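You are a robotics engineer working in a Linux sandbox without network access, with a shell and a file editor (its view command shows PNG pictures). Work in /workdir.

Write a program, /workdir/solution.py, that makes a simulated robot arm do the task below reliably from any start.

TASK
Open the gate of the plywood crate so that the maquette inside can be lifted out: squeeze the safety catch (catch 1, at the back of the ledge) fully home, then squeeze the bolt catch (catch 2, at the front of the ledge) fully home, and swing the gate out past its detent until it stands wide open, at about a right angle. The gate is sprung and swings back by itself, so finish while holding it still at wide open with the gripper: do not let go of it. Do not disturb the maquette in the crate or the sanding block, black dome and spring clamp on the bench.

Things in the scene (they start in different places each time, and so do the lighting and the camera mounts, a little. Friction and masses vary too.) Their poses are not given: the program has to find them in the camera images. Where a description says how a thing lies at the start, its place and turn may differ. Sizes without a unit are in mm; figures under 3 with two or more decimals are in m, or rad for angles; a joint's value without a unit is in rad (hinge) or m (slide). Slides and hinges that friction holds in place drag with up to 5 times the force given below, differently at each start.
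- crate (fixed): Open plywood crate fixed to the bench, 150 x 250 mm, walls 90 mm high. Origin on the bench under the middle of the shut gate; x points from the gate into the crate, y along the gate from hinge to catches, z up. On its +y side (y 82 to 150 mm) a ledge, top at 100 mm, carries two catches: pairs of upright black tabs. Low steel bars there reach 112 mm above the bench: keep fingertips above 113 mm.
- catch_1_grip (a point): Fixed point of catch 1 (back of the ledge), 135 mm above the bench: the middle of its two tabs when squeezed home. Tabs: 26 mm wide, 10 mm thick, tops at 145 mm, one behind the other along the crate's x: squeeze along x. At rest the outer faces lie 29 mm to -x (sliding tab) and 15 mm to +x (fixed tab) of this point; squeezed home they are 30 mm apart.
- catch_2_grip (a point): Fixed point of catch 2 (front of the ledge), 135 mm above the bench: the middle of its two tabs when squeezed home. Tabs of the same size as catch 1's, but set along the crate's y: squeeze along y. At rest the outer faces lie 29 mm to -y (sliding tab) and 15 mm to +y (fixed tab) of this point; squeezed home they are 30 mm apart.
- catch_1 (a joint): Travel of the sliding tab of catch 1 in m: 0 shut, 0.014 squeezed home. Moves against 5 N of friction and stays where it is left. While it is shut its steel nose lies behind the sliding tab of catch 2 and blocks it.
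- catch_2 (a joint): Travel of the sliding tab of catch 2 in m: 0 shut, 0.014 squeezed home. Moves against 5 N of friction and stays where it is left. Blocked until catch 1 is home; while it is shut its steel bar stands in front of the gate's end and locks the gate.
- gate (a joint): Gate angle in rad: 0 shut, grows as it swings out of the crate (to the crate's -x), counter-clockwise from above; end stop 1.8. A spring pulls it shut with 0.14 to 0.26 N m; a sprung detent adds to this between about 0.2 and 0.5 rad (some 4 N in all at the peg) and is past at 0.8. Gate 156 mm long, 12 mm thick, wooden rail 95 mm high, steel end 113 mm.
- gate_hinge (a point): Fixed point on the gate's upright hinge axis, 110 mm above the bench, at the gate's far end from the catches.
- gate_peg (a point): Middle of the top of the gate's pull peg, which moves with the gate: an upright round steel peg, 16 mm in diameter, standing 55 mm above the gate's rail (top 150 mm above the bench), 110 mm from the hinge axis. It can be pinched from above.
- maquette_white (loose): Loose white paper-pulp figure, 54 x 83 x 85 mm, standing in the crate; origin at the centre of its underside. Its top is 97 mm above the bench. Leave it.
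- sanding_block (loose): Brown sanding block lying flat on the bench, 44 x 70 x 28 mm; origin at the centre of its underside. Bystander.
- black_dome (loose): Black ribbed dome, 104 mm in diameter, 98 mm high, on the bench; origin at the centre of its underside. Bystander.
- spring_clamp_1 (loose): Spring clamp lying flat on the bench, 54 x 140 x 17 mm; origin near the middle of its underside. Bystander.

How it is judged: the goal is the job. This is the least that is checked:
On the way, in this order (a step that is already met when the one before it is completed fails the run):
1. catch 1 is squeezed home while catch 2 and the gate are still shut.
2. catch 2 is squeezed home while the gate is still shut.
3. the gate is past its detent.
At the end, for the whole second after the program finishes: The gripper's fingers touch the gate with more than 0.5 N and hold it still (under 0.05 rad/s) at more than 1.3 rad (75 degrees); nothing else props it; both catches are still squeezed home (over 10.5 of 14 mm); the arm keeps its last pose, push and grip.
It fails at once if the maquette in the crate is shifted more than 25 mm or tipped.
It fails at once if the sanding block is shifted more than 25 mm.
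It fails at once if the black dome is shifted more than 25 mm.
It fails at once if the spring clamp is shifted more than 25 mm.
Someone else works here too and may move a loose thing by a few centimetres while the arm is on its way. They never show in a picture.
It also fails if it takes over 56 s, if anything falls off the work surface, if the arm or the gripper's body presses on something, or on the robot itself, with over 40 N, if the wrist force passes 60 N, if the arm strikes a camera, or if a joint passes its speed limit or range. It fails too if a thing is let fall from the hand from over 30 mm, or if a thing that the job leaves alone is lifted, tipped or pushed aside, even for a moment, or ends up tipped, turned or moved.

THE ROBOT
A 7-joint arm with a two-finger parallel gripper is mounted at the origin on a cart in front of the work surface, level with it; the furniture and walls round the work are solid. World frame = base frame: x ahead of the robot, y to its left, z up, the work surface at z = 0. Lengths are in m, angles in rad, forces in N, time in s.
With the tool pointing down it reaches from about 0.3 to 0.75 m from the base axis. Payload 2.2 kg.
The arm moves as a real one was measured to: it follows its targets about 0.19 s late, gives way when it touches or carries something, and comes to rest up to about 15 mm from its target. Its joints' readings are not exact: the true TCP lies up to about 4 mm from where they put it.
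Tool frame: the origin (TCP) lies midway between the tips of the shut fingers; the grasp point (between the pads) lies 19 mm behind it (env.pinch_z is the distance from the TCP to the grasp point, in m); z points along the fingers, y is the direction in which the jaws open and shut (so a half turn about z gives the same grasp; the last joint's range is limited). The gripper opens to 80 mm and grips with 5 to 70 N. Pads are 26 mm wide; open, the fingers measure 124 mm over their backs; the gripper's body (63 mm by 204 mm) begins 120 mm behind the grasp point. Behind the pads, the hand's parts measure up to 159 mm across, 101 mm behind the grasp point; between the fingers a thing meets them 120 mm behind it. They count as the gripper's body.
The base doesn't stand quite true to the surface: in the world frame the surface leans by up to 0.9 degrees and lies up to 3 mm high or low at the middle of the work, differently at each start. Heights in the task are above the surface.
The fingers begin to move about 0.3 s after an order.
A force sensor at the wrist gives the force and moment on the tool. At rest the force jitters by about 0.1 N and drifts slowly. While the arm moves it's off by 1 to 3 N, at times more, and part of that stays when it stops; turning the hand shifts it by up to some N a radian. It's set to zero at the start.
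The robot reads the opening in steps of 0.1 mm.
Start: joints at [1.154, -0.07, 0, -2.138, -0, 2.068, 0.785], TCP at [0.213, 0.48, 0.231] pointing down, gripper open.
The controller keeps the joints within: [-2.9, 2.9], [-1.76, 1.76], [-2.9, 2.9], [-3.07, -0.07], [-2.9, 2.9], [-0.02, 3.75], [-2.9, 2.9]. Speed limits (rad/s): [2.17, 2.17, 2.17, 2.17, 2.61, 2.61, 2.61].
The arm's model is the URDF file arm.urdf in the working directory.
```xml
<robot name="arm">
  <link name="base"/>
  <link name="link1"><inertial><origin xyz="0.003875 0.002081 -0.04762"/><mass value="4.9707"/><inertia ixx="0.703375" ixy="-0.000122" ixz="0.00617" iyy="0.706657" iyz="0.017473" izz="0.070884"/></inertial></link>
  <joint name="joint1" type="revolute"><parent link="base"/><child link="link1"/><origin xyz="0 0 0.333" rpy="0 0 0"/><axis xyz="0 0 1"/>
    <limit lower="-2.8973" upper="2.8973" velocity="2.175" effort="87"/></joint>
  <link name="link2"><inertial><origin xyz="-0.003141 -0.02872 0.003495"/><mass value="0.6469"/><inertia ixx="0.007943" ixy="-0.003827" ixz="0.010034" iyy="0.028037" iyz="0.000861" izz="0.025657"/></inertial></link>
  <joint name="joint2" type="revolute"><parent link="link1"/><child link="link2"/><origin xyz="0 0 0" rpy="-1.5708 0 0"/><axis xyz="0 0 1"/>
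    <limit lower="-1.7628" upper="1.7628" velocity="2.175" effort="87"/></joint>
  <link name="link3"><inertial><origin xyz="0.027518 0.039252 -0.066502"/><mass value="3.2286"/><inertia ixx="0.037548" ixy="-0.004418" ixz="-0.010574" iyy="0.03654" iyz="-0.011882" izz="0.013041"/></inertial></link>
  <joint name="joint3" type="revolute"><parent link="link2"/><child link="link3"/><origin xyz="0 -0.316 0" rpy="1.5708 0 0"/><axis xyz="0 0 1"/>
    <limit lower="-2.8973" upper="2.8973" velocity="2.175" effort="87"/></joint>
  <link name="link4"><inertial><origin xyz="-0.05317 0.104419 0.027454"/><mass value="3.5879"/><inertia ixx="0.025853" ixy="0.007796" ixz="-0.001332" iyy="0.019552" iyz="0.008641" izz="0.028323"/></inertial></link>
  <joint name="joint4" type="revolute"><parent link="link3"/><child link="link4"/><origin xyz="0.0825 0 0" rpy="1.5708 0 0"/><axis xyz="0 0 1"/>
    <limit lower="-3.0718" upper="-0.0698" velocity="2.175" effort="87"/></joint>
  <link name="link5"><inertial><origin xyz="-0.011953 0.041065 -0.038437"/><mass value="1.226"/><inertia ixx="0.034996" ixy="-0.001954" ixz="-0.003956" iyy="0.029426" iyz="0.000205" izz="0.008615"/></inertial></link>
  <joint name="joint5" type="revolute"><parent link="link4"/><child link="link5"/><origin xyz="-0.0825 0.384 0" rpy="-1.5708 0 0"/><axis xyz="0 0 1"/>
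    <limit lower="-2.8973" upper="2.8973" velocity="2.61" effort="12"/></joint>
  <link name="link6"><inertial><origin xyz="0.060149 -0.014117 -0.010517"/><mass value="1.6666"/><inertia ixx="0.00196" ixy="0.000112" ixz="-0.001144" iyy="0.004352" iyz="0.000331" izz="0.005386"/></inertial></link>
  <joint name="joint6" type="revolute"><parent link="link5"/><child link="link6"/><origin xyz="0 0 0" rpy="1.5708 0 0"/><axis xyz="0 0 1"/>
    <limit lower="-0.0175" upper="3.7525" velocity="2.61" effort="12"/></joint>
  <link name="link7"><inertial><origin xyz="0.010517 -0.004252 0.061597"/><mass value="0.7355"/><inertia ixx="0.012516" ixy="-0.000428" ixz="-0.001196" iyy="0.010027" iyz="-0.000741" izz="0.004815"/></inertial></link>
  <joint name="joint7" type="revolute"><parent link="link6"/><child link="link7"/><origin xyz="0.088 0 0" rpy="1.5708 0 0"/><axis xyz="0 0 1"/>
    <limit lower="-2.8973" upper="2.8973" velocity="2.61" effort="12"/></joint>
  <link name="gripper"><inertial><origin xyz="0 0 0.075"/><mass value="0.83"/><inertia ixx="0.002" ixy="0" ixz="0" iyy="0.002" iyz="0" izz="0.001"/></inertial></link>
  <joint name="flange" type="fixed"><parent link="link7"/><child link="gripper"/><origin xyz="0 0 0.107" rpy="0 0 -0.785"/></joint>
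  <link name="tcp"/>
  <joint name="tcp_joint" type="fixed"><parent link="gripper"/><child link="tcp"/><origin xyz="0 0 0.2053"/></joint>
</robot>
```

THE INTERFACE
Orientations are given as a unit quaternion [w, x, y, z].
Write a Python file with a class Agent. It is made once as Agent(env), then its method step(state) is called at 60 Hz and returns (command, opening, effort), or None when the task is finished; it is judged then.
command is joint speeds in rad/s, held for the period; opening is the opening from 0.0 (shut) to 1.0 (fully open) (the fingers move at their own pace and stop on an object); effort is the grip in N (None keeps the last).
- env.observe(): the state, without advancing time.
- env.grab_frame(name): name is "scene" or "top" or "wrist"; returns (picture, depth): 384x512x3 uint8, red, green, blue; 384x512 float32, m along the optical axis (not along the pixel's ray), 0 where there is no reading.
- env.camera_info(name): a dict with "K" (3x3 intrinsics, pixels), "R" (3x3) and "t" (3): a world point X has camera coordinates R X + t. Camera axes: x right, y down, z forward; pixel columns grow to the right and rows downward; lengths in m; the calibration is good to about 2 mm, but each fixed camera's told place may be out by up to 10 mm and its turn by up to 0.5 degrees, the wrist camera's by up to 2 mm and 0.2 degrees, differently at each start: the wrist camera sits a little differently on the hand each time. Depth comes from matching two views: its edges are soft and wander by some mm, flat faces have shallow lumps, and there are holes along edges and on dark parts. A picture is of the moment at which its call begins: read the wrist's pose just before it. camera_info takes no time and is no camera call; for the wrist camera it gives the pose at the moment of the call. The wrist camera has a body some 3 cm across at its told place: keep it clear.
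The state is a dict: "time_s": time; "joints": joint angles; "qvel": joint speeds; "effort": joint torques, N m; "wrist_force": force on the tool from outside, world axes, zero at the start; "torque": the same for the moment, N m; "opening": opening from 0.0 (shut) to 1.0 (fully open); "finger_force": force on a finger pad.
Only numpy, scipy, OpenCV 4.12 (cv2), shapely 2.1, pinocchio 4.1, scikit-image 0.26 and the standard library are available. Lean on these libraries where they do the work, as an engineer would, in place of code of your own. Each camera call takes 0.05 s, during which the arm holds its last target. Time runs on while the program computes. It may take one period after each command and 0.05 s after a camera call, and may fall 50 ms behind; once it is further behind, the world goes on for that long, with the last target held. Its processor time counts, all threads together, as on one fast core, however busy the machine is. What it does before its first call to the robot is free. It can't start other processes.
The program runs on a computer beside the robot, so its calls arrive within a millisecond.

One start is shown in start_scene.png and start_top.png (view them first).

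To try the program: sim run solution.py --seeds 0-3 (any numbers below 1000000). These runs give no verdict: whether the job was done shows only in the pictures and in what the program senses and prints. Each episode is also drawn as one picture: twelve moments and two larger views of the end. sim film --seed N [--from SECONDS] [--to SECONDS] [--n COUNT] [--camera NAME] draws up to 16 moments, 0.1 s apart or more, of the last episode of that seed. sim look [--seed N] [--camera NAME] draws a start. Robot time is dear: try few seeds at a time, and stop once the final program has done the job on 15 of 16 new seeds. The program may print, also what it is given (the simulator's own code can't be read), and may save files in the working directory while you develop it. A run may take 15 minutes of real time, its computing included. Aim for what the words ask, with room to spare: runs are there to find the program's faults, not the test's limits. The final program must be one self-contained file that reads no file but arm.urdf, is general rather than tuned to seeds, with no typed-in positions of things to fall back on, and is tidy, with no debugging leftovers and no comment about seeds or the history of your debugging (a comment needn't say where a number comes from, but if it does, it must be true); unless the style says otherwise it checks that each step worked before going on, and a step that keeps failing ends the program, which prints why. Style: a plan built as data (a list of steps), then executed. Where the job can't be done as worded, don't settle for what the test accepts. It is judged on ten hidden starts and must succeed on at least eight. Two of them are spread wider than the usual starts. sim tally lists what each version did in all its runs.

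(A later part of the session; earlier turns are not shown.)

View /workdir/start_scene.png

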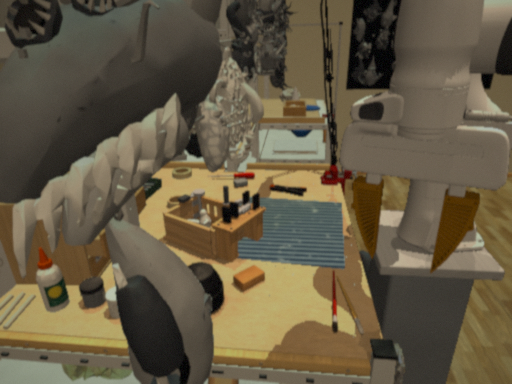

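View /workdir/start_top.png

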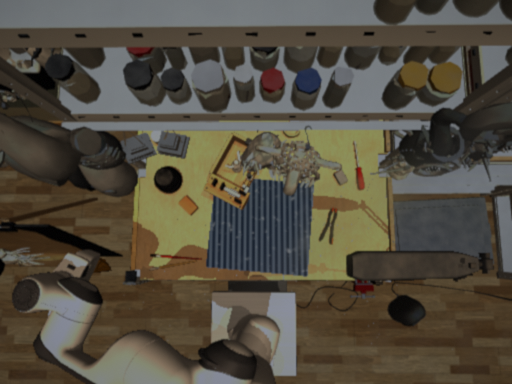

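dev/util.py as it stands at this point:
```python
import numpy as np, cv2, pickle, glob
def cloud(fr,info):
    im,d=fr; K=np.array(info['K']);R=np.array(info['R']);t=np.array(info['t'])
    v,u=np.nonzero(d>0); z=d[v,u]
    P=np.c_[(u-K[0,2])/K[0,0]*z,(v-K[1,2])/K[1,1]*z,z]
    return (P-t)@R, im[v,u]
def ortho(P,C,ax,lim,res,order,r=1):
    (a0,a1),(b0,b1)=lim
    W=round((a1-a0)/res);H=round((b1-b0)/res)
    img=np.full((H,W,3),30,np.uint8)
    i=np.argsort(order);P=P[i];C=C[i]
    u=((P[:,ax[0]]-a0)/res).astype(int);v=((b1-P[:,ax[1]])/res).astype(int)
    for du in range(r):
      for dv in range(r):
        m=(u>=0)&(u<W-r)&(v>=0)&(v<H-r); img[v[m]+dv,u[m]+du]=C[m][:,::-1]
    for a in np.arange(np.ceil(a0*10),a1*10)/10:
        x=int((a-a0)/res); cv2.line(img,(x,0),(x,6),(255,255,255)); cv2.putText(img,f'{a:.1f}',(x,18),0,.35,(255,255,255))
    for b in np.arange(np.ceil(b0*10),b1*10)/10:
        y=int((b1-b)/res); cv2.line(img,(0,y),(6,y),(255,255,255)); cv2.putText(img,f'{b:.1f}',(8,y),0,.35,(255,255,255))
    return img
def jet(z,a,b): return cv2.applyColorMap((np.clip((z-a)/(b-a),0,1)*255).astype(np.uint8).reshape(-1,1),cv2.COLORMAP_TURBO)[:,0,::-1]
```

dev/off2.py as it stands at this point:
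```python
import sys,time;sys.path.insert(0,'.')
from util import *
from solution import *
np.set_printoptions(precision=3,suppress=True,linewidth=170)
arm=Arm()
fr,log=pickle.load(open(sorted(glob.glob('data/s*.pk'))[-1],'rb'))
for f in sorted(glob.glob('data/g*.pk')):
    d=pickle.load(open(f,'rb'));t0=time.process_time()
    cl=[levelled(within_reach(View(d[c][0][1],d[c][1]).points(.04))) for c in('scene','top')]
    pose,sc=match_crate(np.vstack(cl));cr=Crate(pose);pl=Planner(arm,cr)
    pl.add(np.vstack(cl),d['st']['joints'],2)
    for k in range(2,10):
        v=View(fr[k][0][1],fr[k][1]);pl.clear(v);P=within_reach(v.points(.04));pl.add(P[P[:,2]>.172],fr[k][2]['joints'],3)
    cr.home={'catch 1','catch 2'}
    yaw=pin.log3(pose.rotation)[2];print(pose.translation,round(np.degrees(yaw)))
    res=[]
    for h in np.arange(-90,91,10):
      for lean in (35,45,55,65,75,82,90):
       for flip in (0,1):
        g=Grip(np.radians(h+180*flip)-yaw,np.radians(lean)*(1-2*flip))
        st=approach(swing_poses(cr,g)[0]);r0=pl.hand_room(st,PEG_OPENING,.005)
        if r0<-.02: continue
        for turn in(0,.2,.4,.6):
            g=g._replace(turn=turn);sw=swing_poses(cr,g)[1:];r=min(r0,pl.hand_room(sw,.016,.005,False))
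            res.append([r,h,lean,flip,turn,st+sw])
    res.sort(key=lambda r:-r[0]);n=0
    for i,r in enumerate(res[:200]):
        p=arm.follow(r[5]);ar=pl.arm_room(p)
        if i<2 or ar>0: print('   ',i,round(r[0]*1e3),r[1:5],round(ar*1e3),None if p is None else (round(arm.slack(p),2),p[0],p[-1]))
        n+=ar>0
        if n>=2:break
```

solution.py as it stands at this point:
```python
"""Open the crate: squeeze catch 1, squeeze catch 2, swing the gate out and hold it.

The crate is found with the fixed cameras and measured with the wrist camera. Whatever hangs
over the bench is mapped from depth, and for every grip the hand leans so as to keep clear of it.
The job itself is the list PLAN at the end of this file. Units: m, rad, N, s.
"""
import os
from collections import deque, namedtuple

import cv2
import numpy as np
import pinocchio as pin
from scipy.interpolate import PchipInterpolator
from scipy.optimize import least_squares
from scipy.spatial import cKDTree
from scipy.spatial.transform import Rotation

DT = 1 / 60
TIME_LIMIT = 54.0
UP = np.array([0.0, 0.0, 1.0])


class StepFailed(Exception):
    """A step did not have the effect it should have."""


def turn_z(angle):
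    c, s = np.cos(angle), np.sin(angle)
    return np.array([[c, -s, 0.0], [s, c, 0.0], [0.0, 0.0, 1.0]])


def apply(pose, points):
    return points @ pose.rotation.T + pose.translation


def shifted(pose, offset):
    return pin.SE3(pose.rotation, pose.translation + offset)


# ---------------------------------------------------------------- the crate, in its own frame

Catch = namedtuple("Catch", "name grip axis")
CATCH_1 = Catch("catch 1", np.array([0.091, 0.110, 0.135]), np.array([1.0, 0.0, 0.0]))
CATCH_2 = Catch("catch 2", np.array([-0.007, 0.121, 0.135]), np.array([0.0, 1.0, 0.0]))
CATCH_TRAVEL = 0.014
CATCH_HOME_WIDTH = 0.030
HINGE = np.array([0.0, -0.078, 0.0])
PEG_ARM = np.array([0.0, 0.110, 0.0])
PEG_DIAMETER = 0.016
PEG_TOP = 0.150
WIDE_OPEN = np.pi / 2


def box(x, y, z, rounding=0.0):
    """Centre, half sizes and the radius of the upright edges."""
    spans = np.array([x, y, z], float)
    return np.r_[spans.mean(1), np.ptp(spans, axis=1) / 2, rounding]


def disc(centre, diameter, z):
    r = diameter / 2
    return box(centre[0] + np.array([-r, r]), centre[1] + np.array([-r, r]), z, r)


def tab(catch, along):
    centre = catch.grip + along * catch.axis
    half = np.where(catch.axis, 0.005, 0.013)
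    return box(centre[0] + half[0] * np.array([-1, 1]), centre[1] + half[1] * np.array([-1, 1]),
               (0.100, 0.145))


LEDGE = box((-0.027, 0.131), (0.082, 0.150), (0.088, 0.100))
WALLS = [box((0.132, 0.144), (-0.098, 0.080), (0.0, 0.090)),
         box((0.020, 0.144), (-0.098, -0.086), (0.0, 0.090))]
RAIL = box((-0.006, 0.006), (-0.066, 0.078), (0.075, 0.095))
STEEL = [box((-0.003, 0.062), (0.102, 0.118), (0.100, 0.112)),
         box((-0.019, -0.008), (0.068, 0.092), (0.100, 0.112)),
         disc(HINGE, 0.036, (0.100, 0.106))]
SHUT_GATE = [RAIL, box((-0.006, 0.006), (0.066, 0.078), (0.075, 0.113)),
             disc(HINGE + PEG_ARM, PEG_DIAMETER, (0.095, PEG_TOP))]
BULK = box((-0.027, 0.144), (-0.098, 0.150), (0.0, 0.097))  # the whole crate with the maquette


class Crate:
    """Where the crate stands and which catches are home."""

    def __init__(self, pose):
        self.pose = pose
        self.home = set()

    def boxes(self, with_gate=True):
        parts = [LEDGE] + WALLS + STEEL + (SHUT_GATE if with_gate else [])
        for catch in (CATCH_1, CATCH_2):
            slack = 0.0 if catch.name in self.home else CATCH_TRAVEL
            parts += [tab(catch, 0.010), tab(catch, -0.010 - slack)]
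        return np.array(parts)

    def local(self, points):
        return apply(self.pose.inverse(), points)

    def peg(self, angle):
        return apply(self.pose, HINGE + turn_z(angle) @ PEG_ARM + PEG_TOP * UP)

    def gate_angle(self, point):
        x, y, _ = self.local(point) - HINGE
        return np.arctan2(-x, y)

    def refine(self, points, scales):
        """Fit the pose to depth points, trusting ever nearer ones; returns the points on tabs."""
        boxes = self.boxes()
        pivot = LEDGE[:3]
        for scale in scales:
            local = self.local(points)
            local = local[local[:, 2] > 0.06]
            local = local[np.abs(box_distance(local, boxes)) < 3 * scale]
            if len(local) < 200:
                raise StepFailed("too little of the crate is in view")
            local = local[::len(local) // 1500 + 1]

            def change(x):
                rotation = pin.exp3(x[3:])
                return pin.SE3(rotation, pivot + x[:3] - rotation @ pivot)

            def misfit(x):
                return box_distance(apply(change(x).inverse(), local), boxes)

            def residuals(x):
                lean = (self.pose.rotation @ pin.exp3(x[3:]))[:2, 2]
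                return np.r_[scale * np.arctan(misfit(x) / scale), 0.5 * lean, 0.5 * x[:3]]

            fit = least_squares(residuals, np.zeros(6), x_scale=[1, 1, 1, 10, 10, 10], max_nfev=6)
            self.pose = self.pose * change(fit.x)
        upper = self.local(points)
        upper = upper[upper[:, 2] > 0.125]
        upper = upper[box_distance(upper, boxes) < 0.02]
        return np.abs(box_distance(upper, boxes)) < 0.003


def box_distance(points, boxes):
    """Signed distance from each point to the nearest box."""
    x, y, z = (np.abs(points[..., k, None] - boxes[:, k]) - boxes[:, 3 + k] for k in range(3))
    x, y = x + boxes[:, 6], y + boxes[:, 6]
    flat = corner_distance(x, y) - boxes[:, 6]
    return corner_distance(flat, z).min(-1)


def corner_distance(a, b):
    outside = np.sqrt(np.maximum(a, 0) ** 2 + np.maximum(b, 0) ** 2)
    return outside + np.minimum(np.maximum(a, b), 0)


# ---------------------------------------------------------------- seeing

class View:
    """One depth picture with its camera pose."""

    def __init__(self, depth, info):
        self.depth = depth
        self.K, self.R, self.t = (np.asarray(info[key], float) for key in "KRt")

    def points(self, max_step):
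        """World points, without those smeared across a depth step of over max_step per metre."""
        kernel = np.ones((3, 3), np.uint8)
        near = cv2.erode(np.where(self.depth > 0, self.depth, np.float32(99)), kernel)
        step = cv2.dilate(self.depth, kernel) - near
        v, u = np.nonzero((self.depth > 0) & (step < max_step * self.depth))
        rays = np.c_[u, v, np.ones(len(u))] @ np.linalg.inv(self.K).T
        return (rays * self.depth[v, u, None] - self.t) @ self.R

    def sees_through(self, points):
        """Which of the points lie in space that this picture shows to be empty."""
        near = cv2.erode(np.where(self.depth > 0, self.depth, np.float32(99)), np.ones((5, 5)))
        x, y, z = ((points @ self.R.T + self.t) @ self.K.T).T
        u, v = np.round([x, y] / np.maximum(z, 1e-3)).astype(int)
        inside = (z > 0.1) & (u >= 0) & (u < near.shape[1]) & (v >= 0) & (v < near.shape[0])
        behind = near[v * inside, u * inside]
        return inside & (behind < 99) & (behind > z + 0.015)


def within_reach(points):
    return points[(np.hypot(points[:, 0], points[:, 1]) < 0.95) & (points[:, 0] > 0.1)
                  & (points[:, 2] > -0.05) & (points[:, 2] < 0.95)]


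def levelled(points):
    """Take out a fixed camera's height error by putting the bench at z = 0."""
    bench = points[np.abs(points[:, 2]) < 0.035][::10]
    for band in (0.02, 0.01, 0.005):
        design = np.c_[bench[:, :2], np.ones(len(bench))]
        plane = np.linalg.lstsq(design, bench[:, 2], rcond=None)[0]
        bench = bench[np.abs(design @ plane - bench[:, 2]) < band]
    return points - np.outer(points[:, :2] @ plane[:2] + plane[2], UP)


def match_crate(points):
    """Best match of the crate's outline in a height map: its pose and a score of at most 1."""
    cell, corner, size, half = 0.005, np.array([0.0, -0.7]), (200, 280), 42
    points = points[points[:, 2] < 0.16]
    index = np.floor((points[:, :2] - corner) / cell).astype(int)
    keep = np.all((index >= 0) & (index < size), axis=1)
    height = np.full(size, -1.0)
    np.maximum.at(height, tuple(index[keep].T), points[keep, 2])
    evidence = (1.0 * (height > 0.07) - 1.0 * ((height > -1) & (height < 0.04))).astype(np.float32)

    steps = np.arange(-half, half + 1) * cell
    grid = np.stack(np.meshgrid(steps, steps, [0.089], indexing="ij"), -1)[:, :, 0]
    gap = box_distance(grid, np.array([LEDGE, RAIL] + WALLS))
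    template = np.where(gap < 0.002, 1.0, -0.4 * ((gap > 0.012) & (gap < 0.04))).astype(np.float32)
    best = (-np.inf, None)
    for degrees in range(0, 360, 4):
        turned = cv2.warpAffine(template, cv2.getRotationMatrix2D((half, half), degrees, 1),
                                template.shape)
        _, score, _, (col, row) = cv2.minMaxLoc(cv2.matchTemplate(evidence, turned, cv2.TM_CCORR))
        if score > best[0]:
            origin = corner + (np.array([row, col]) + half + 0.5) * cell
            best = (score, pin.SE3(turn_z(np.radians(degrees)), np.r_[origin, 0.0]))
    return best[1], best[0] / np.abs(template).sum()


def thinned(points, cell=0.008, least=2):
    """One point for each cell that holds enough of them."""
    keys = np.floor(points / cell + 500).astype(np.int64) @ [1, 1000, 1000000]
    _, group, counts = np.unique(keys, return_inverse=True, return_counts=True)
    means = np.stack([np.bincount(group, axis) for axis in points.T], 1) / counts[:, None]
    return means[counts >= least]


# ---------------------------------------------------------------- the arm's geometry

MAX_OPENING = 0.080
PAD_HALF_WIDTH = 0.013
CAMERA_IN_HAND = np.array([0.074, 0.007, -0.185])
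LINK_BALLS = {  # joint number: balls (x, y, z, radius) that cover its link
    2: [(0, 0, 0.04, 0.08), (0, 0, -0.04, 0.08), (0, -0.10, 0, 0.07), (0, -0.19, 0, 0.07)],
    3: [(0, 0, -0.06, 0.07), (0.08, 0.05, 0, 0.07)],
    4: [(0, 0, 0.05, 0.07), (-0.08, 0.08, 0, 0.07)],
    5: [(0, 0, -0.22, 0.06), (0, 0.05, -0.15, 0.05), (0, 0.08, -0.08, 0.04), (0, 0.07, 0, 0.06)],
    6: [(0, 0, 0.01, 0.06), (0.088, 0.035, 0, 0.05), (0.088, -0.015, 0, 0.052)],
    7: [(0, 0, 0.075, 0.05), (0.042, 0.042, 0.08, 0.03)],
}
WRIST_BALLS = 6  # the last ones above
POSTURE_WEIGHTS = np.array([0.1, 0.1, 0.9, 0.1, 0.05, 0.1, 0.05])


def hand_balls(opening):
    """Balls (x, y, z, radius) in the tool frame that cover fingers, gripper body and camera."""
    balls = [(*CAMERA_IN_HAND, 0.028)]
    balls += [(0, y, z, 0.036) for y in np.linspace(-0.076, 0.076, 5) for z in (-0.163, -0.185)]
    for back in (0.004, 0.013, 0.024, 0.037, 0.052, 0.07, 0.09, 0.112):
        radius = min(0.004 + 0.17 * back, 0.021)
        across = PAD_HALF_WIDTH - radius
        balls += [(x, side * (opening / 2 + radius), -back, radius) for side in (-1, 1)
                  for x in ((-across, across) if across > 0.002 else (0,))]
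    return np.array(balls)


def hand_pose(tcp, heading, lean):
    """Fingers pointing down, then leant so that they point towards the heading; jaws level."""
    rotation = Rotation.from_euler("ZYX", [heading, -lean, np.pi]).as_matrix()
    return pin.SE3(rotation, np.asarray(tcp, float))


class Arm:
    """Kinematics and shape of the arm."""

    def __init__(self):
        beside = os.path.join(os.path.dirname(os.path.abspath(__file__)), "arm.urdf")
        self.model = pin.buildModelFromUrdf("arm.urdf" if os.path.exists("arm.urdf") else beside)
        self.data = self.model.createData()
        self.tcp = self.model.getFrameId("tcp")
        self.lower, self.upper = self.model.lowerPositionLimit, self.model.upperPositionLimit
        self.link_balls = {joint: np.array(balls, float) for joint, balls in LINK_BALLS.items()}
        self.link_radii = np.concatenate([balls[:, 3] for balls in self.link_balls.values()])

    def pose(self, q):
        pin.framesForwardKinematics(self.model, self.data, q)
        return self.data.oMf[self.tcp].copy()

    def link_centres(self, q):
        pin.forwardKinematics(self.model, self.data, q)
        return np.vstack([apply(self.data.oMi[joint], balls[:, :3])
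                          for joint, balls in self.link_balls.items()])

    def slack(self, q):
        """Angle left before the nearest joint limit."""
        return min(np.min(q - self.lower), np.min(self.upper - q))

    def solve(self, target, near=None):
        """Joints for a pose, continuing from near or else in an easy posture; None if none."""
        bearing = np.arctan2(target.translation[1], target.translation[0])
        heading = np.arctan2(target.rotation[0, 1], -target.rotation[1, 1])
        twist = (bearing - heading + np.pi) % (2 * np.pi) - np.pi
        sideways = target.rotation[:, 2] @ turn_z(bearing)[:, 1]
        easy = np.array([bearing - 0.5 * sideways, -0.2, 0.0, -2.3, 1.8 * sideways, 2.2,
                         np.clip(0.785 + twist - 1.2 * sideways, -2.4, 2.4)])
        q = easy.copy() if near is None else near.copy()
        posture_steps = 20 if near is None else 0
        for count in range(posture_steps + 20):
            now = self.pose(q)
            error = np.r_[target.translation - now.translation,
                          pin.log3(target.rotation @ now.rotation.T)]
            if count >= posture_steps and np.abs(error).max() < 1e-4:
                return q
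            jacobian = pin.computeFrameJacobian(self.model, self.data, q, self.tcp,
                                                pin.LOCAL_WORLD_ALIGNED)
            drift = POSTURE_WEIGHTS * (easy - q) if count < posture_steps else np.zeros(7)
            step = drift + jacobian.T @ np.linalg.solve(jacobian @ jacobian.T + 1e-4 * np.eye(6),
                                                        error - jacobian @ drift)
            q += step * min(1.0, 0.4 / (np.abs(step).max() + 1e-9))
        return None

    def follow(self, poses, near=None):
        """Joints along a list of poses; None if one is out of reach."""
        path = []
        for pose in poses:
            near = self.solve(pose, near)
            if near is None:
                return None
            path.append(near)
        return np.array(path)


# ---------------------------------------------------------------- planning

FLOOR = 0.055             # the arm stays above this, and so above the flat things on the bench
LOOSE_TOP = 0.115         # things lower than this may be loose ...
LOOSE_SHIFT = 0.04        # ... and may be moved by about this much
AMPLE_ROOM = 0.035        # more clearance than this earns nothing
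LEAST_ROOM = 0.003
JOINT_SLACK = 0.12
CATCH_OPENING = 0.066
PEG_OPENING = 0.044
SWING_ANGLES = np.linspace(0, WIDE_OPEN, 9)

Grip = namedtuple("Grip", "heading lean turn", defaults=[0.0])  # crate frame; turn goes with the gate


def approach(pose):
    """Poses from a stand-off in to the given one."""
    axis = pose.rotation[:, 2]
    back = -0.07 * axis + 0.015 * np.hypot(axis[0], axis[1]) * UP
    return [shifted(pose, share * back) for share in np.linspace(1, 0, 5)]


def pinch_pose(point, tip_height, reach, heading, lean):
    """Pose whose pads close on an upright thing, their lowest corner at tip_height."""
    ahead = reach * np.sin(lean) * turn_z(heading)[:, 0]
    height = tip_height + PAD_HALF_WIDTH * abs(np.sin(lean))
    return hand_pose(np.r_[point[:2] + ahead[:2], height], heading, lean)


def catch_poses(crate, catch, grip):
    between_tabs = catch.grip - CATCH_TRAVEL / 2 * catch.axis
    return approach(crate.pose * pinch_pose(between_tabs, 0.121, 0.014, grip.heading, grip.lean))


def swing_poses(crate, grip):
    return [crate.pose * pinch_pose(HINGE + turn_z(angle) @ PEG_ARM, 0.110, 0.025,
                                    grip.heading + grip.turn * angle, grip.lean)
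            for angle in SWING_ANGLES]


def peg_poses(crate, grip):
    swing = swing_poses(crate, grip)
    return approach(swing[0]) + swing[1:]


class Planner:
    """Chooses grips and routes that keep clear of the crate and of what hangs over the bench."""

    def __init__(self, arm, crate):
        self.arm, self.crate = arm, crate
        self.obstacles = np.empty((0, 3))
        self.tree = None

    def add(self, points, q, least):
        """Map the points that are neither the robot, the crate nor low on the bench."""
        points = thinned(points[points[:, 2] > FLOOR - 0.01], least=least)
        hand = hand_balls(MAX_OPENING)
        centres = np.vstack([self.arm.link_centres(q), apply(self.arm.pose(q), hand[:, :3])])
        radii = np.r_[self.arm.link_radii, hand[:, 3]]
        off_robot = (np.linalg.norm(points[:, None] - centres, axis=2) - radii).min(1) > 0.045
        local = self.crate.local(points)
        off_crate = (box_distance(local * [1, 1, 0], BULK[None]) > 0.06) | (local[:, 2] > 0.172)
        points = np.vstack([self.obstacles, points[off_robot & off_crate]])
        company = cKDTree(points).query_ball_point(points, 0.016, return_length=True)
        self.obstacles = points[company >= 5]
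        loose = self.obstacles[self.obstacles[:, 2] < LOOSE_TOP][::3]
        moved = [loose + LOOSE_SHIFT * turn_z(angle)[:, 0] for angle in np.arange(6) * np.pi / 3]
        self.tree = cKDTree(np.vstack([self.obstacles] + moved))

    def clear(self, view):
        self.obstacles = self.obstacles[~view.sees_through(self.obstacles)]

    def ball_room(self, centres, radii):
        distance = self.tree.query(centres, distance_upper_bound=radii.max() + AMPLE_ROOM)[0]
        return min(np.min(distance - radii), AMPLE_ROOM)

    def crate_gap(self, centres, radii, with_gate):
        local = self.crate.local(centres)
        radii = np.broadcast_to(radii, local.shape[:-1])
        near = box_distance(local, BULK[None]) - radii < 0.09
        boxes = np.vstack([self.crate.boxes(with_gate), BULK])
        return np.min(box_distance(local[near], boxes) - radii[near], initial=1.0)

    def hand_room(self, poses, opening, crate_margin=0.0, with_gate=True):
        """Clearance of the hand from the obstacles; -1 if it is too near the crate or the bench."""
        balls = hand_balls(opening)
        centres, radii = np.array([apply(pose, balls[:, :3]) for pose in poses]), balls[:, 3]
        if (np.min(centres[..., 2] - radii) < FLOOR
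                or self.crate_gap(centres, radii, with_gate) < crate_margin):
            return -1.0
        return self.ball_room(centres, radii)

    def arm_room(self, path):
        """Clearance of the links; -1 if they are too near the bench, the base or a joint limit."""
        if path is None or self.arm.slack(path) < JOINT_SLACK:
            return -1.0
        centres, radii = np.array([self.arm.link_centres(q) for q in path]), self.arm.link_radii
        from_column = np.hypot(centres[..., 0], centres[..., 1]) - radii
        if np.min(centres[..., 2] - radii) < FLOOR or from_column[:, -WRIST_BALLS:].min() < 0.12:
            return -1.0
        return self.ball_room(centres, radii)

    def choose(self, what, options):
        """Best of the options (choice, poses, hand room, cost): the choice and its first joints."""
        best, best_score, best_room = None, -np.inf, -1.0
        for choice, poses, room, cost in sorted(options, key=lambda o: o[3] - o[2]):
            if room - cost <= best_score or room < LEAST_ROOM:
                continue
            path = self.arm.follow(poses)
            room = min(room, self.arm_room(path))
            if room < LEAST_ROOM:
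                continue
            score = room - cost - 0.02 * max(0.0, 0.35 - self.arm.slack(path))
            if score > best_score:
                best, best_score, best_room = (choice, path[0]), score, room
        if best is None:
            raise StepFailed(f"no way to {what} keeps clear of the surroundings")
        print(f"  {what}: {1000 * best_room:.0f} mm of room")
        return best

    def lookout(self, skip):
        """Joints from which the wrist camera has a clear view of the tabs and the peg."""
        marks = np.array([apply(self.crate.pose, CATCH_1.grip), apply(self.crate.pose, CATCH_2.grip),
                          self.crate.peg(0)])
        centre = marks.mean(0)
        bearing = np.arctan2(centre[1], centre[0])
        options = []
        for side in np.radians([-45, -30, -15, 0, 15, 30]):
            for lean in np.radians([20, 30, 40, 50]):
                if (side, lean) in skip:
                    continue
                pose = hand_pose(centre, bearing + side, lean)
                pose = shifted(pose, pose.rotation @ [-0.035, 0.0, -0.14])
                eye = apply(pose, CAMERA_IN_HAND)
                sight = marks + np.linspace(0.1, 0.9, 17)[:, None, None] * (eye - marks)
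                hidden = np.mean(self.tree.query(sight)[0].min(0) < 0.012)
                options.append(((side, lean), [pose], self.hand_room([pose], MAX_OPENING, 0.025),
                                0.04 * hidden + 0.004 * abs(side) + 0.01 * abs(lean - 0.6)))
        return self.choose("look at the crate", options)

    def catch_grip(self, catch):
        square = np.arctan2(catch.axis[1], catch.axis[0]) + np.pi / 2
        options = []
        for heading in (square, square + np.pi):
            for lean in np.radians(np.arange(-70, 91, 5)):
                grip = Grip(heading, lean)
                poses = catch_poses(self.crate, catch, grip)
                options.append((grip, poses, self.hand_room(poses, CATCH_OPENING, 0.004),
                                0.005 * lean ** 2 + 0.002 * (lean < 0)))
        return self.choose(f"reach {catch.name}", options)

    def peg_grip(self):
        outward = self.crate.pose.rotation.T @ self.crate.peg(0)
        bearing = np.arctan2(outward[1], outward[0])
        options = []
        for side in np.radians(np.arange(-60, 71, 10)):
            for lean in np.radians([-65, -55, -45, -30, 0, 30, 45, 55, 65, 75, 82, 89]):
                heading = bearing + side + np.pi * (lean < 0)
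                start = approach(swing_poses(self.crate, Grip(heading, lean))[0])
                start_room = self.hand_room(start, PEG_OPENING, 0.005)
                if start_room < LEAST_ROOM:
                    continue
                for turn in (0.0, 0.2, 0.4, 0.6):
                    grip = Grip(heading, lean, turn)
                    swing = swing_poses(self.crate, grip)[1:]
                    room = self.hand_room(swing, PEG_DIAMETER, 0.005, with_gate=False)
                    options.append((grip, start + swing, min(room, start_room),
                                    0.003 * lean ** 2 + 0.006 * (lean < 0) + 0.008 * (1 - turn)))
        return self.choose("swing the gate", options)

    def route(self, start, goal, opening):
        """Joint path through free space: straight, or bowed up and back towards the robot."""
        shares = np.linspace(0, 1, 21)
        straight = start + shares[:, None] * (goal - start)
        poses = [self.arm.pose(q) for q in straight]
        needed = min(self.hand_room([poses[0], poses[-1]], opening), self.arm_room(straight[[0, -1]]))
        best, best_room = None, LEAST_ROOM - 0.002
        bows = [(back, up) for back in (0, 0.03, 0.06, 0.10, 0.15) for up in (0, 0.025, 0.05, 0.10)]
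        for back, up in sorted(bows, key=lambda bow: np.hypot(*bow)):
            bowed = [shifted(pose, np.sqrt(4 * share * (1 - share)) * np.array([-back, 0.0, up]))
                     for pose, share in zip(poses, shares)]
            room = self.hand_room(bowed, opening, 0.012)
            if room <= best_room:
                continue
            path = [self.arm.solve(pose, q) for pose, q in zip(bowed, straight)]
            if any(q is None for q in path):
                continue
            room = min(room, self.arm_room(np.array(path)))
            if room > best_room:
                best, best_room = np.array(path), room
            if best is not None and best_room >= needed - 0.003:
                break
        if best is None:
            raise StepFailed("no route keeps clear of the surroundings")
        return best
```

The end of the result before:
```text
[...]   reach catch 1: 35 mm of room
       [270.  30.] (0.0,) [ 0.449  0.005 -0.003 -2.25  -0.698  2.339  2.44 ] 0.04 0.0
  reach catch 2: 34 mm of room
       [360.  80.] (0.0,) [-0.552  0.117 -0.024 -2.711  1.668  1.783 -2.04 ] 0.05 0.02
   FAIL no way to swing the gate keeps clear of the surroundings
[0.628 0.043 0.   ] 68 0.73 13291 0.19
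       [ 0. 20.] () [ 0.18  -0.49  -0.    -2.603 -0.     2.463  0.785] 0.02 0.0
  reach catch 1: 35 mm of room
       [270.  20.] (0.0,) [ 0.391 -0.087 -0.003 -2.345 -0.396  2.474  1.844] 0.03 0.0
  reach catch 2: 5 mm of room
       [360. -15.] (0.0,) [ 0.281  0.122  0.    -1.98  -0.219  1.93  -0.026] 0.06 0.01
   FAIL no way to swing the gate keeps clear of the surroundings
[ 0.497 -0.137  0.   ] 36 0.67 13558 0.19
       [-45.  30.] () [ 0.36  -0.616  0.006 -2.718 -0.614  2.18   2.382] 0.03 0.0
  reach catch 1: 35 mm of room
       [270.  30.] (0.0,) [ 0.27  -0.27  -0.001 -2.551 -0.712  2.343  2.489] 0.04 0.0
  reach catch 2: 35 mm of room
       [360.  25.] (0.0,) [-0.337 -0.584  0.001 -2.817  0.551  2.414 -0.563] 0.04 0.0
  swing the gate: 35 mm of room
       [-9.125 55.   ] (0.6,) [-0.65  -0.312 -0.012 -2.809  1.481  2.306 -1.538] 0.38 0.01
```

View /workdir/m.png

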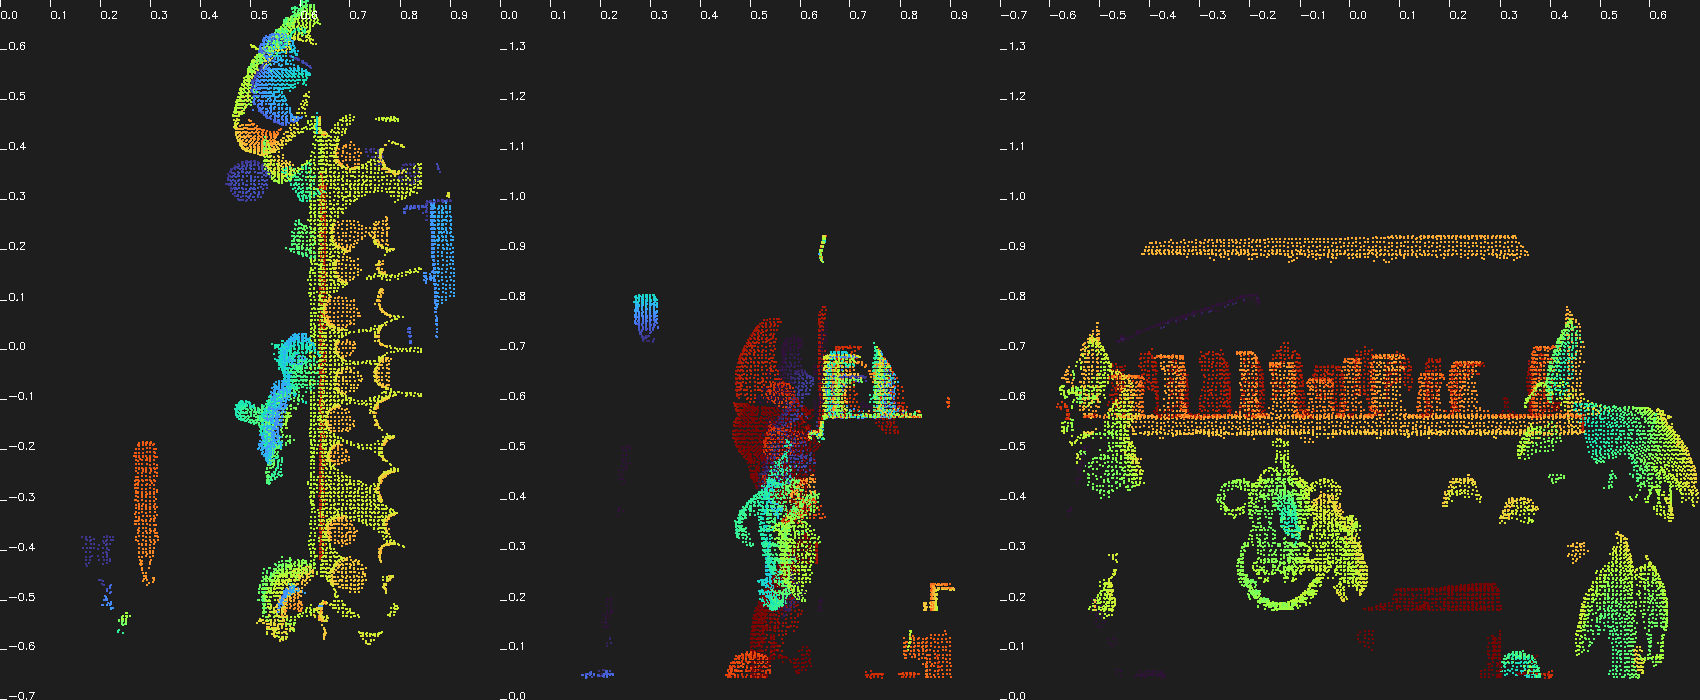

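```bash
cd /workdir; python - <<'E'
s=open('solution.py').read()
def rep(a,b):
    global s
    assert s.count(a)==1,a
    s=s.replace(a,b)
a=s.index("    for back in (0.004");b=s.index("    return np.array(balls)")
s=s[:a]+'''    for back in (0.004, 0.013, 0.024, 0.037, 0.052, 0.07, 0.09, 0.112):
        thickness = min(0.008 + 0.34 * back, 0.042)
        radius = min(thickness / 2, PAD_HALF_WIDTH)
        balls += [(x, side * (opening / 2 + y), -back, radius) for side in (-1, 1)
                  for x in {radius - PAD_HALF_WIDTH, PAD_HALF_WIDTH - radius}
                  for y in {radius, thickness - radius}]
'''+s[b:]
rep("0.110, 0.025,","0.114, 0.025,")
open('solution.py','w').write(s)
E
cat > dev/off2.py <<'E'
import sys,time;sys.path.insert(0,'.')
from util import *
from solution import *
np.set_printoptions(precision=2,suppress=True,linewidth=170)
arm=Arm()
fr,log=pickle.load(open(sorted(glob.glob('data/s*.pk'))[-1],'rb'))
for i in (2,6,14):
    f=sorted(glob.glob('data/g*.pk'))[i]
    d=pickle.load(open(f,'rb'));t0=time.process_time()
    cl=[levelled(within_reach(View(d[c][0][1],d[c][1]).points(.04))) for c in('scene','top')]
    pose,sc=match_crate(np.vstack(cl));cr=Crate(pose);pl=Planner(arm,cr)
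    pl.add(np.vstack(cl),d['st']['joints'],2)
    for k in range(2,10):
        v=View(fr[k][0][1],fr[k][1]);pl.clear(v);P=within_reach(v.points(.04));pl.add(P[P[:,2]>.172],fr[k][2]['joints'],3)
    cr.home={'catch 1','catch 2'}
    yaw=pin.log3(pose.rotation)[2];print(pose.translation,round(np.degrees(yaw)))
    for lean in (75,82,89,96):
      for h in np.arange(20,81,10):
        g=Grip(np.radians(h)-yaw,np.radians(lean));sw=swing_poses(cr,g);st=approach(sw[0])
        b=hand_balls(PEG_OPENING);c=np.array([apply(p,b[:,:3]) for p in st])
        b2=hand_balls(.016);c2=np.array([apply(p,b2[:,:3]) for p in sw])
        dd=pl.tree.query(c)[0]-b[:,3];dd2=pl.tree.query(c2)[0]-b2[:,3]
        p=arm.follow(st+sw[1:])
        print(lean,h,'gap',round(1e3*pl.crate_gap(c,b[:,3],True)),round(1e3*pl.crate_gap(c2,b2[:,3],False)),'room',round(1e3*dd.min()),dd.min(0).argmin(),round(1e3*dd2.min()),dd2.min(0).argmin(),'arm',round(1e3*pl.arm_room(p)),p if p is None else p[0])
E
OMP_NUM_THREADS=1 python dev/off2.py
```

```text
[ 0.55 -0.01  0.  ] 68
75 20 gap -8 -6 room 75 33 23 32 arm -1000 [-0.38 -0.19 -0.01 -3.    2.31  2.07 -2.11]
75 30 gap -8 0 room 54 9 23 32 arm 35 [-0.51 -0.09 -0.03 -2.89  1.97  1.99 -2.03]
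75 40 gap 1 12 room 31 9 23 0 arm 35 [-0.6   0.02 -0.02 -2.75  1.71  1.9  -1.98]
75 50 gap 8 16 room 6 9 6 9 arm 35 [-0.65  0.14 -0.02 -2.58  1.49  1.82 -1.92]
75 60 gap 8 17 room -13 9 -12 9 arm 27 [-0.67  0.26 -0.01 -2.41  1.32  1.73 -1.88]
75 70 gap 6 18 room -29 9 -24 9 arm 3 [-0.66  0.37 -0.   -2.22  1.17  1.63 -1.83]
75 80 gap 5 18 room -29 7 -22 7 arm -14 [-0.64  0.49  0.01 -2.01  1.04  1.52 -1.8 ]
82 20 gap -17 -9 room 77 14 31 32 arm -1000 [-0.46 -0.   -0.03 -3.    2.28  1.81 -2.24]
82 30 gap -12 0 room 63 9 31 32 arm 35 [-0.59  0.08 -0.03 -2.87  1.97  1.79 -2.17]
82 40 gap 2 10 room 41 9 31 32 arm 35 [-0.66  0.17 -0.02 -2.71  1.72  1.75 -2.1 ]
82 50 gap 6 10 room 20 9 20 9 arm 35 [-0.7   0.27 -0.01 -2.54  1.51  1.69 -2.03]
82 60 gap 5 12 room 4 9 4 9 arm 35 [-0.71  0.38 -0.   -2.36  1.34  1.62 -1.96]
82 70 gap 5 15 room -10 9 -6 9 arm 20 [-0.7   0.49  0.01 -2.16  1.2   1.54 -1.9 ]
82 80 gap 4 17 room -12 7 -6 8 arm -2 [-0.67  0.61  0.01 -1.95  1.08  1.43 -1.84]
89 20 gap -17 -10 room 77 14 38 24 arm -1000 [-0.54  0.22 -0.03 -2.95  2.22  1.56 -2.38]
89 30 gap -11 0 room 74 9 38 24 arm 35 [-0.66  0.27 -0.03 -2.82  1.93  1.6  -2.3 ]
89 40 gap 2 4 room 53 9 37 24 arm 35 [-0.72  0.34 -0.02 -2.66  1.71  1.6  -2.21]
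89 50 gap 2 5 room 36 9 36 9 arm 35 [-0.75  0.42 -0.   -2.49  1.52  1.57 -2.12]
89 60 gap 2 7 room 20 9 20 9 arm 35 [-0.75  0.51  0.01 -2.3   1.36  1.52 -2.03]
89 70 gap 2 11 room 12 9 13 9 arm 35 [-0.73  0.61  0.01 -2.1   1.22  1.44 -1.95]
89 80 gap 2 14 room -3 0 -1 0 arm 10 [-0.7   0.72  0.02 -1.89  1.11  1.34 -1.88]
96 20 gap -17 -10 room 78 14 40 18 arm -1000 [-0.61  0.45 -0.02 -2.87  2.14  1.36 -2.51]
96 30 gap -11 -5 room 77 14 41 18 arm -1000 [-0.71  0.47 -0.01 -2.74  1.89  1.44 -2.42]
96 40 gap -5 -2 room 68 9 41 21 arm -1000 [-0.76  0.51 -0.   -2.58  1.68  1.47 -2.31]
96 50 gap -4 -1 room 52 9 41 21 arm -1000 [-0.78  0.57  0.01 -2.42  1.51  1.46 -2.2 ]
96 60 gap -3 3 room 38 9 38 9 arm -1000 [-0.77  0.65  0.02 -2.23  1.37  1.42 -2.1 ]
96 70 gap -1 8 room 30 0 30 0 arm -1000 [-0.75  0.74  0.02 -2.03  1.24  1.35 -2.  ]
96 80 gap 0 11 room 4 0 4 0 arm -1000 [-0.72  0.84  0.03 -1.82  1.14  1.26 -1.91]
[ 0.61 -0.08  0.  ] 44
75 20 gap 6 16 room 10 21 11 9 arm 35 [-0.46  0.02 -0.01 -2.75  2.2   2.07 -2.04]
75 30 gap 8 16 room -2 9 -2 9 arm 35 [-0.56  0.11 -0.01 -2.63  1.91  1.99 -1.96]
75 40 gap 7 17 room -13 9 -13 9 arm 35 [-0.64  0.21 -0.01 -2.48  1.66  1.9  -1.89]
75 50 gap 5 18 room -16 7 -16 7 arm 23 [-0.68  0.32  0.   -2.31  1.46  1.81 -1.83]
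75 60 gap 4 18 room -14 7 -18 0 arm 10 [-0.69  0.44  0.01 -2.11  1.29  1.7  -1.77]
75 70 gap 2 16 room -25 0 -22 0 arm 1 [-0.69  0.57  0.01 -1.89  1.15  1.58 -1.72]
75 80 gap 2 14 room -18 0 -22 0 arm -19 [-0.67  0.71  0.01 -1.64  1.03  1.44 -1.67]
82 20 gap 6 10 room 19 21 25 9 arm 35 [-0.52  0.15 -0.02 -2.75  2.21  1.86 -2.16]
82 30 gap 5 11 room 13 9 13 9 arm 35 [-0.62  0.23 -0.01 -2.61  1.93  1.82 -2.07]
82 40 gap 5 14 room 5 9 5 9 arm 35 [-0.69  0.33 -0.   -2.45  1.69  1.76 -1.99]
82 50 gap 4 16 room -3 0 -3 0 arm 35 [-0.72  0.43  0.01 -2.27  1.49  1.69 -1.91]
82 60 gap 4 17 room -21 0 -21 0 arm 27 [-0.73  0.55  0.01 -2.07  1.33  1.6  -1.84]
82 70 gap 2 15 room -25 0 -25 0 arm 20 [-0.72  0.67  0.02 -1.84  1.19  1.49 -1.77]
82 80 gap 2 13 room -8 0 -14 0 arm -20 [-0.7   0.82  0.02 -1.58  1.08  1.35 -1.7 ]
89 20 gap 2 4 room 29 21 38 16 arm 35 [-0.58  0.31 -0.02 -2.72  2.19  1.65 -2.26]
89 30 gap 2 6 room 25 21 30 9 arm 35 [-0.67  0.38 -0.01 -2.57  1.93  1.65 -2.18]
89 40 gap 2 9 room 23 26 23 0 arm 35 [-0.73  0.46  0.   -2.41  1.7   1.63 -2.08]
89 50 gap 2 13 room 4 0 4 0 arm 35 [-0.76  0.55  0.01 -2.22  1.52  1.58 -1.99]
89 60 gap 2 15 room -15 0 -15 0 arm 35 [-0.76  0.66  0.02 -2.01  1.36  1.5  -1.89]
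89 70 gap 1 14 room -23 0 -23 0 arm 22 [-0.75  0.78  0.02 -1.77  1.23  1.39 -1.8 ]
89 80 gap 1 12 room -2 0 -2 0 arm -13 [-0.72  0.93  0.02 -1.5   1.13  1.26 -1.71]
96 20 gap -4 -2 room 39 18 40 16 arm -1000 [-0.63  0.49 -0.01 -2.66  2.16  1.46 -2.36]
96 30 gap -4 0 room 35 18 39 12 arm -1000 [-0.72  0.53  0.   -2.51  1.91  1.5  -2.26]
96 40 gap -2 5 room 33 0 33 0 arm -1000 [-0.76  0.6   0.01 -2.34  1.71  1.5  -2.16]
96 50 gap 0 10 room 16 0 16 0 arm -1000 [-0.78  0.68  0.02 -2.15  1.53  1.46 -2.05]
96 60 gap 0 11 room 5 0 5 0 arm -1000 [-0.78  0.78  0.03 -1.94  1.39  1.4  -1.94]
96 70 gap 0 10 room -3 0 -3 0 arm -1000 [-0.76  0.9   0.03 -1.7   1.27  1.3  -1.83]
96 80 gap 1 7 room 8 0 8 0 arm -1000 [-0.73  1.05  0.03 -1.42  1.18  1.18 -1.72]
[0.63 0.04 0.  ] 68
75 20 gap -8 -6 room 26 9 -23 5 arm 6 [-0.13 -0.03 -0.01 -2.79  2.57  2.16 -2.15]
75 30 gap -8 0 room 5 9 -25 5 arm -5 [-0.26  0.04 -0.01 -2.72  2.23  2.09 -2.04]
75 40 gap 1 12 room -19 9 -25 0 arm -11 [-0.36  0.12 -0.01 -2.6   1.93  2.01 -1.95]
75 50 gap 8 16 room -35 10 -29 10 arm -24 [-0.43  0.22 -0.01 -2.46  1.68  1.92 -1.88]
75 60 gap 8 17 room -33 8 -30 8 arm -29 [-0.48  0.34  0.   -2.28  1.48  1.82 -1.81]
75 70 gap 6 18 room -34 5 -30 6 arm -54 [-0.5   0.46  0.01 -2.08  1.3   1.71 -1.76]
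75 80 gap 5 18 room -33 6 -26 6 arm -47 [-0.5   0.59  0.01 -1.86  1.16  1.59 -1.7 ]
82 20 gap -17 -9 room 39 9 -5 5 arm 22 [-0.17  0.1  -0.02 -2.82  2.58  1.89 -2.24]
82 30 gap -12 0 room 17 9 -11 0 arm 13 [-0.32  0.17 -0.02 -2.72  2.24  1.87 -2.15]
82 40 gap 2 10 room -3 9 -20 0 arm 12 [-0.42  0.25 -0.01 -2.59  1.96  1.83 -2.07]
82 50 gap 6 10 room -23 9 -23 0 arm 5 [-0.49  0.34 -0.   -2.43  1.72  1.78 -1.98]
82 60 gap 5 12 room -25 10 -18 0 arm -13 [-0.52  0.44  0.01 -2.25  1.51  1.7  -1.9 ]
82 70 gap 5 15 room -25 8 -19 0 arm -46 [-0.54  0.56  0.01 -2.04  1.35  1.61 -1.82]
82 80 gap 4 17 room -23 5 -20 0 arm -42 [-0.53  0.69  0.02 -1.81  1.21  1.49 -1.75]
89 20 gap -17 -10 room 51 9 -11 0 arm 35 [-0.22  0.27 -0.02 -2.81  2.55  1.64 -2.32]
89 30 gap -11 0 room 32 9 -27 0 arm 34 [-0.37  0.32 -0.01 -2.7   2.23  1.66 -2.25]
89 40 gap 2 4 room 17 9 -22 0 arm 30 [-0.47  0.39 -0.01 -2.55  1.96  1.66 -2.17]
89 50 gap 2 5 room 2 9 -24 0 arm 8 [-0.53  0.47  0.   -2.39  1.73  1.64 -2.07]
89 60 gap 2 7 room -11 0 -25 0 arm -27 [-0.56  0.56  0.01 -2.2   1.54  1.59 -1.98]
89 70 gap 2 11 room -26 0 -26 0 arm -50 [-0.56  0.67  0.02 -1.99  1.38  1.51 -1.88]
89 80 gap 2 14 room -21 0 -21 0 arm -39 [-0.55  0.8   0.02 -1.75  1.25  1.4  -1.79]
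96 20 gap -17 -10 room 64 9 -4 0 arm -1000 [-0.27  0.46 -0.01 -2.76  2.51  1.4  -2.4 ]
96 30 gap -11 -5 room 49 9 -10 0 arm -1000 [-0.42  0.49 -0.01 -2.64  2.2   1.47 -2.35]
96 40 gap -5 -2 room 37 9 -11 0 arm -1000 [-0.51  0.54  0.   -2.49  1.95  1.51 -2.25]
96 50 gap -4 -1 room 24 0 -7 0 arm -1000 [-0.56  0.61  0.01 -2.32  1.74  1.51 -2.15]
96 60 gap -3 3 room -2 0 -14 0 arm -1000 [-0.58  0.69  0.02 -2.13  1.56  1.47 -2.04]
96 70 gap -1 8 room -24 0 -23 0 arm -1000 [-0.59  0.79  0.03 -1.92  1.41  1.4  -1.93]
96 80 gap 0 11 room -18 0 -16 0 arm -1000 [-0.57  0.91  0.03 -1.68  1.29  1.31 -1.82]
```

```bash
cd /workdir; python - <<'E'
s=open('solution.py').read()
def rep(a,b):
    global s
    assert s.count(a)==1,a
    s=s.replace(a,b)
rep("0.114, 0.025,","0.119, 0.025,")
rep("[-65, -55, -45, -30, 0, 30, 45, 55, 65, 75, 82, 89]","[-85, -80, -73, -65, -55, -45, 0, 30, 45, 55, 65, 75, 82, 89]")
rep("np.arange(-70, 91, 5)","np.arange(-85, 91, 5)")
rep("FLOOR = 0.055","FLOOR = 0.045")
rep("points[:, 2] > FLOOR - 0.01]","points[:, 2] > FLOOR]")
open('solution.py','w').write(s)
E
cat > dev/mc.py <<'E'
import sys,time,io,contextlib;sys.path.insert(0,'.')
from util import *
from solution import *
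np.set_printoptions(precision=2,suppress=True,linewidth=170)
arm=Arm()
fr,log=pickle.load(open(sorted(glob.glob('data/s*.pk'))[-1],'rb'))
d=pickle.load(open(sorted(glob.glob('data/g*.pk'))[2],'rb'))
cl=[levelled(within_reach(View(d[c][0][1],d[c][1]).points(.04))) for c in('scene','top')]
pose,sc=match_crate(np.vstack(cl));cr=Crate(pose);pl=Planner(arm,cr)
pl.add(np.vstack(cl),d['st']['joints'],2)
for k in range(2,10):
    v=View(fr[k][0][1],fr[k][1]);pl.clear(v);P=within_reach(v.points(.04));pl.add(P[P[:,2]>.172],fr[k][2]['joints'],3)
rng=np.random.default_rng(int(sys.argv[1]))
for i in range(20):
    yaw=rng.uniform(28,78);c=np.array([rng.uniform(.52,.66),rng.uniform(-.11,.19),0])
    R=turn_z(np.radians(yaw));cr.pose=pin.SE3(R,c-R@[.06,.025,0]);cr.home=set();q=d['st']['joints'];out=f'{cr.pose.translation[:2]} {yaw:.0f}'
    for fn in (lambda:pl.lookout([]),lambda:pl.catch_grip(CATCH_1),lambda:pl.catch_grip(CATCH_2),lambda:(cr.home.update(['catch 1','catch 2']),pl.peg_grip())[1]):
        b=io.StringIO()
        try:
            with contextlib.redirect_stdout(b): g,q1=fn()
            out+=f" | {b.getvalue().split(':')[1].split()[0]} L{np.degrees(g[1]):.0f} {g[2:]}"
            pl.route(q,q1,.066);q=q1
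        except StepFailed as e: out+=' | FAIL '+str(e)[:14]
    print(out)
E
for i in 0 1 2; do OMP_NUM_THREADS=1 python dev/mc.py $i > /tmp/mc$i & done; wait; cat /tmp/mc[012] | sed 's/(0.0,)//g'
```

```text
[ 0.55 -0.16] 60 | 35 L20 () | 35 L25  | 35 L45  | 30 L65 (0.4,)
[0.59 0.11] 29 | 35 L30 () | 16 L-55  | 35 L25  | 35 L-45 (0.4,)
[ 0.61 -0.01] 58 | 35 L20 () | 35 L25  | 27 L90  | 10 L89 (0.2,)
[ 0.64 -0.17] 75 | 35 L40 () | 10 L35  | 34 L90  | FAIL no way to swin
[0.53 0.04] 71 | 35 L30 () | 35 L0  | 35 L15  | 31 L89 
[ 0.61 -0.  ] 37 | 35 L30 () | 35 L-55  | 35 L60  | 33 L89 (0.4,)
[ 0.55 -0.16] 43 | 35 L30 () | 35 L-40  | 35 L50  | 31 L89 (0.2,)
[0.58 0.03] 34 | 35 L20 () | 35 L-55  | 35 L30  | 34 L89 (0.2,)
[0.56 0.12] 59 | 35 L20 () | 35 L15  | 35 L0  | 35 L-45 (0.2,)
[0.63 0.02] 77 | 35 L20 () | 35 L15  | 6 L-20  | FAIL no way to swin
[ 0.57 -0.13] 62 | 35 L30 () | 35 L-20  | 35 L70  | 25 L89 
[ 0.59 -0.08] 64 | 35 L20 () | 35 L35  | 35 L90  | 19 L89 (0.2,)
[0.63 0.11] 52 | 35 L30 () | 35 L-45  | 33 L65  | 32 L-65 (0.2,)
[ 0.58 -0.07] 46 | 35 L20 () | 34 L30  | 34 L55  | 34 L89 (0.4,)
[ 0.56 -0.06] 58 | 35 L20 () | 35 L25  | 35 L50  | 34 L89 (0.4,)
[0.56 0.01] 73 | 35 L30 () | 35 L0  | 31 L-25  | 17 L89 (0.2,)
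[0.6  0.07] 32 | 35 L30 () | 35 L-55  | 35 L35  | 35 L-45 (0.2,)
[ 0.61 -0.15] 40 | 35 L40 () | 35 L-70  | 28 L90  | 21 L89 (0.2,)
[ 0.52 -0.03] 45 | 35 L30 () | 35 L15  | 35 L5  | 35 L55 (0.2,)
[ 0.55 -0.16] 68 | 35 L20 () | 35 L-20  | 35 L50  | 29 L65 (0.2,)
[ 0.64 -0.13] 54 | 35 L30 () | 35 L-50  | 18 L90  | 13 L89 (0.2,)
[ 0.57 -0.05] 75 | 35 L20 () | 35 L20  | 30 L90  | 18 L89 
[ 0.58 -0.01] 69 | 35 L20 () | 35 L10  | 32 L90  | 14 L89 (0.2,)
[0.59 0.  ] 29 | 35 L20 () | 35 L-60  | 35 L35  | 33 L89 (0.6,)
[ 0.61 -0.08] 44 | 35 L30 () | 35 L-40  | 35 L85  | 23 L89 (0.4,)
[ 0.52 -0.05] 51 | 35 L30 () | 35 L0  | 33 L0  | 35 L75 (0.4,)
[0.53 0.06] 38 | 35 L20 () | 35 L-30  | 35 L0  | 35 L89 (0.2,)
[0.56 0.13] 42 | 35 L20 () | 35 L-35  | 35 L10  | 35 L-45 (0.4,)
[ 0.63 -0.01] 76 | 35 L30 () | 35 L20  | 8 L90  | FAIL no way to swin
[0.51 0.12] 42 | 35 L20 () | 35 L-25  | 35 L0  | 34 L30 (0.6,)
[0.52 0.01] 54 | 35 L30 () | 35 L5  | 35 L10  | 34 L89 (0.4,)
[0.61 0.1 ] 67 | 35 L20 () | 35 L25  | 33 L5  | 24 L-65 (0.2,)
[ 0.55 -0.02] 30 | 35 L20 () | 35 L-55  | 35 L20  | 35 L82 (0.6,)
[0.57 0.09] 31 | 35 L20 () | 35 L-50  | 35 L15  | 35 L-45 (0.4,)
[0.55 0.08] 58 | 35 L20 () | 35 L10  | 35 L0  | 35 L-45 (0.2,)
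[0.58 0.05] 53 | 35 L20 () | 35 L25  | 32 L30  | 32 L89 
[0.6  0.04] 35 | 35 L30 () | 35 L-55  | 35 L40  | 35 L89 
[0.55 0.07] 67 | 35 L20 () | 35 L0  | 34 L0  | 31 L-65 
[0.5  0.09] 38 | 35 L20 () | 35 L-25  | 35 L0  | 35 L30 (0.6,)
[ 0.65 -0.03] 71 | 35 L40 () | 35 L30  | 3 L90  | FAIL no way to swin
[0.53 0.08] 41 | 35 L20 () | 35 L-30  | 35 L0  | 35 L-45 (0.4,)
[0.57 0.06] 33 | 35 L20 () | 35 L-55  | 35 L25  | 35 L-45 (0.4,)
[ 0.5  -0.08] 37 | 35 L30 () | 35 L25  | 35 L25  | 35 L55 (0.4,)
[ 0.59 -0.13] 61 | 35 L40 () | 35 L-25  | 35 L85  | 22 L89 
[ 0.59 -0.05] 50 | 35 L20 () | 35 L30  | 35 L85  | 33 L89 (0.4,)
[0.65 0.03] 60 | 35 L30 () | 35 L-35  | 11 L90  | FAIL no way to swin
[ 0.52 -0.07] 48 | 35 L30 () | 35 L20  | 35 L40  | 35 L55 (0.6,)
[0.63 0.06] 54 | 35 L30 () | 35 L-40  | 35 L85  | 10 L-65 (0.2,)
[ 0.62 -0.03] 44 | 35 L30 () | 35 L-50  | 35 L90  | 28 L89 (0.4,)
[ 0.53 -0.14] 63 | 35 L30 () | 35 L15  | 35 L40  | 33 L55 (0.4,)
[0.61 0.04] 38 | 35 L30 () | 35 L-55  | 35 L50  | 33 L89 
[ 0.61 -0.05] 70 | 35 L20 () | 35 L35  | 18 L90  | 14 L89 
[0.59 0.09] 54 | 35 L20 () | 35 L30  | 35 L40  | 35 L-65 (0.2,)
[0.63 0.01] 50 | 35 L30 () | 35 L-45  | 35 L90  | 14 L89 
[0.59 0.03] 69 | 35 L20 () | 35 L10  | 25 L-20  | 6 L-85 
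[ 0.57 -0.11] 45 | 35 L20 () | 35 L-20  | 35 L60  | 28 L89 (0.4,)
[0.49 0.05] 33 | 35 L30 () | 35 L20  | 35 L0  | 35 L30 (0.2,)
[0.63 0.08] 51 | 35 L30 () | 35 L-45  | 32 L65  | 23 L-65 (0.2,)
[0.63 0.01] 47 | 35 L30 () | 35 L-50  | 35 L90  | 18 L89 
[ 0.58 -0.12] 66 | 35 L20 () | 35 L-15  | 34 L75  | 19 L89
```

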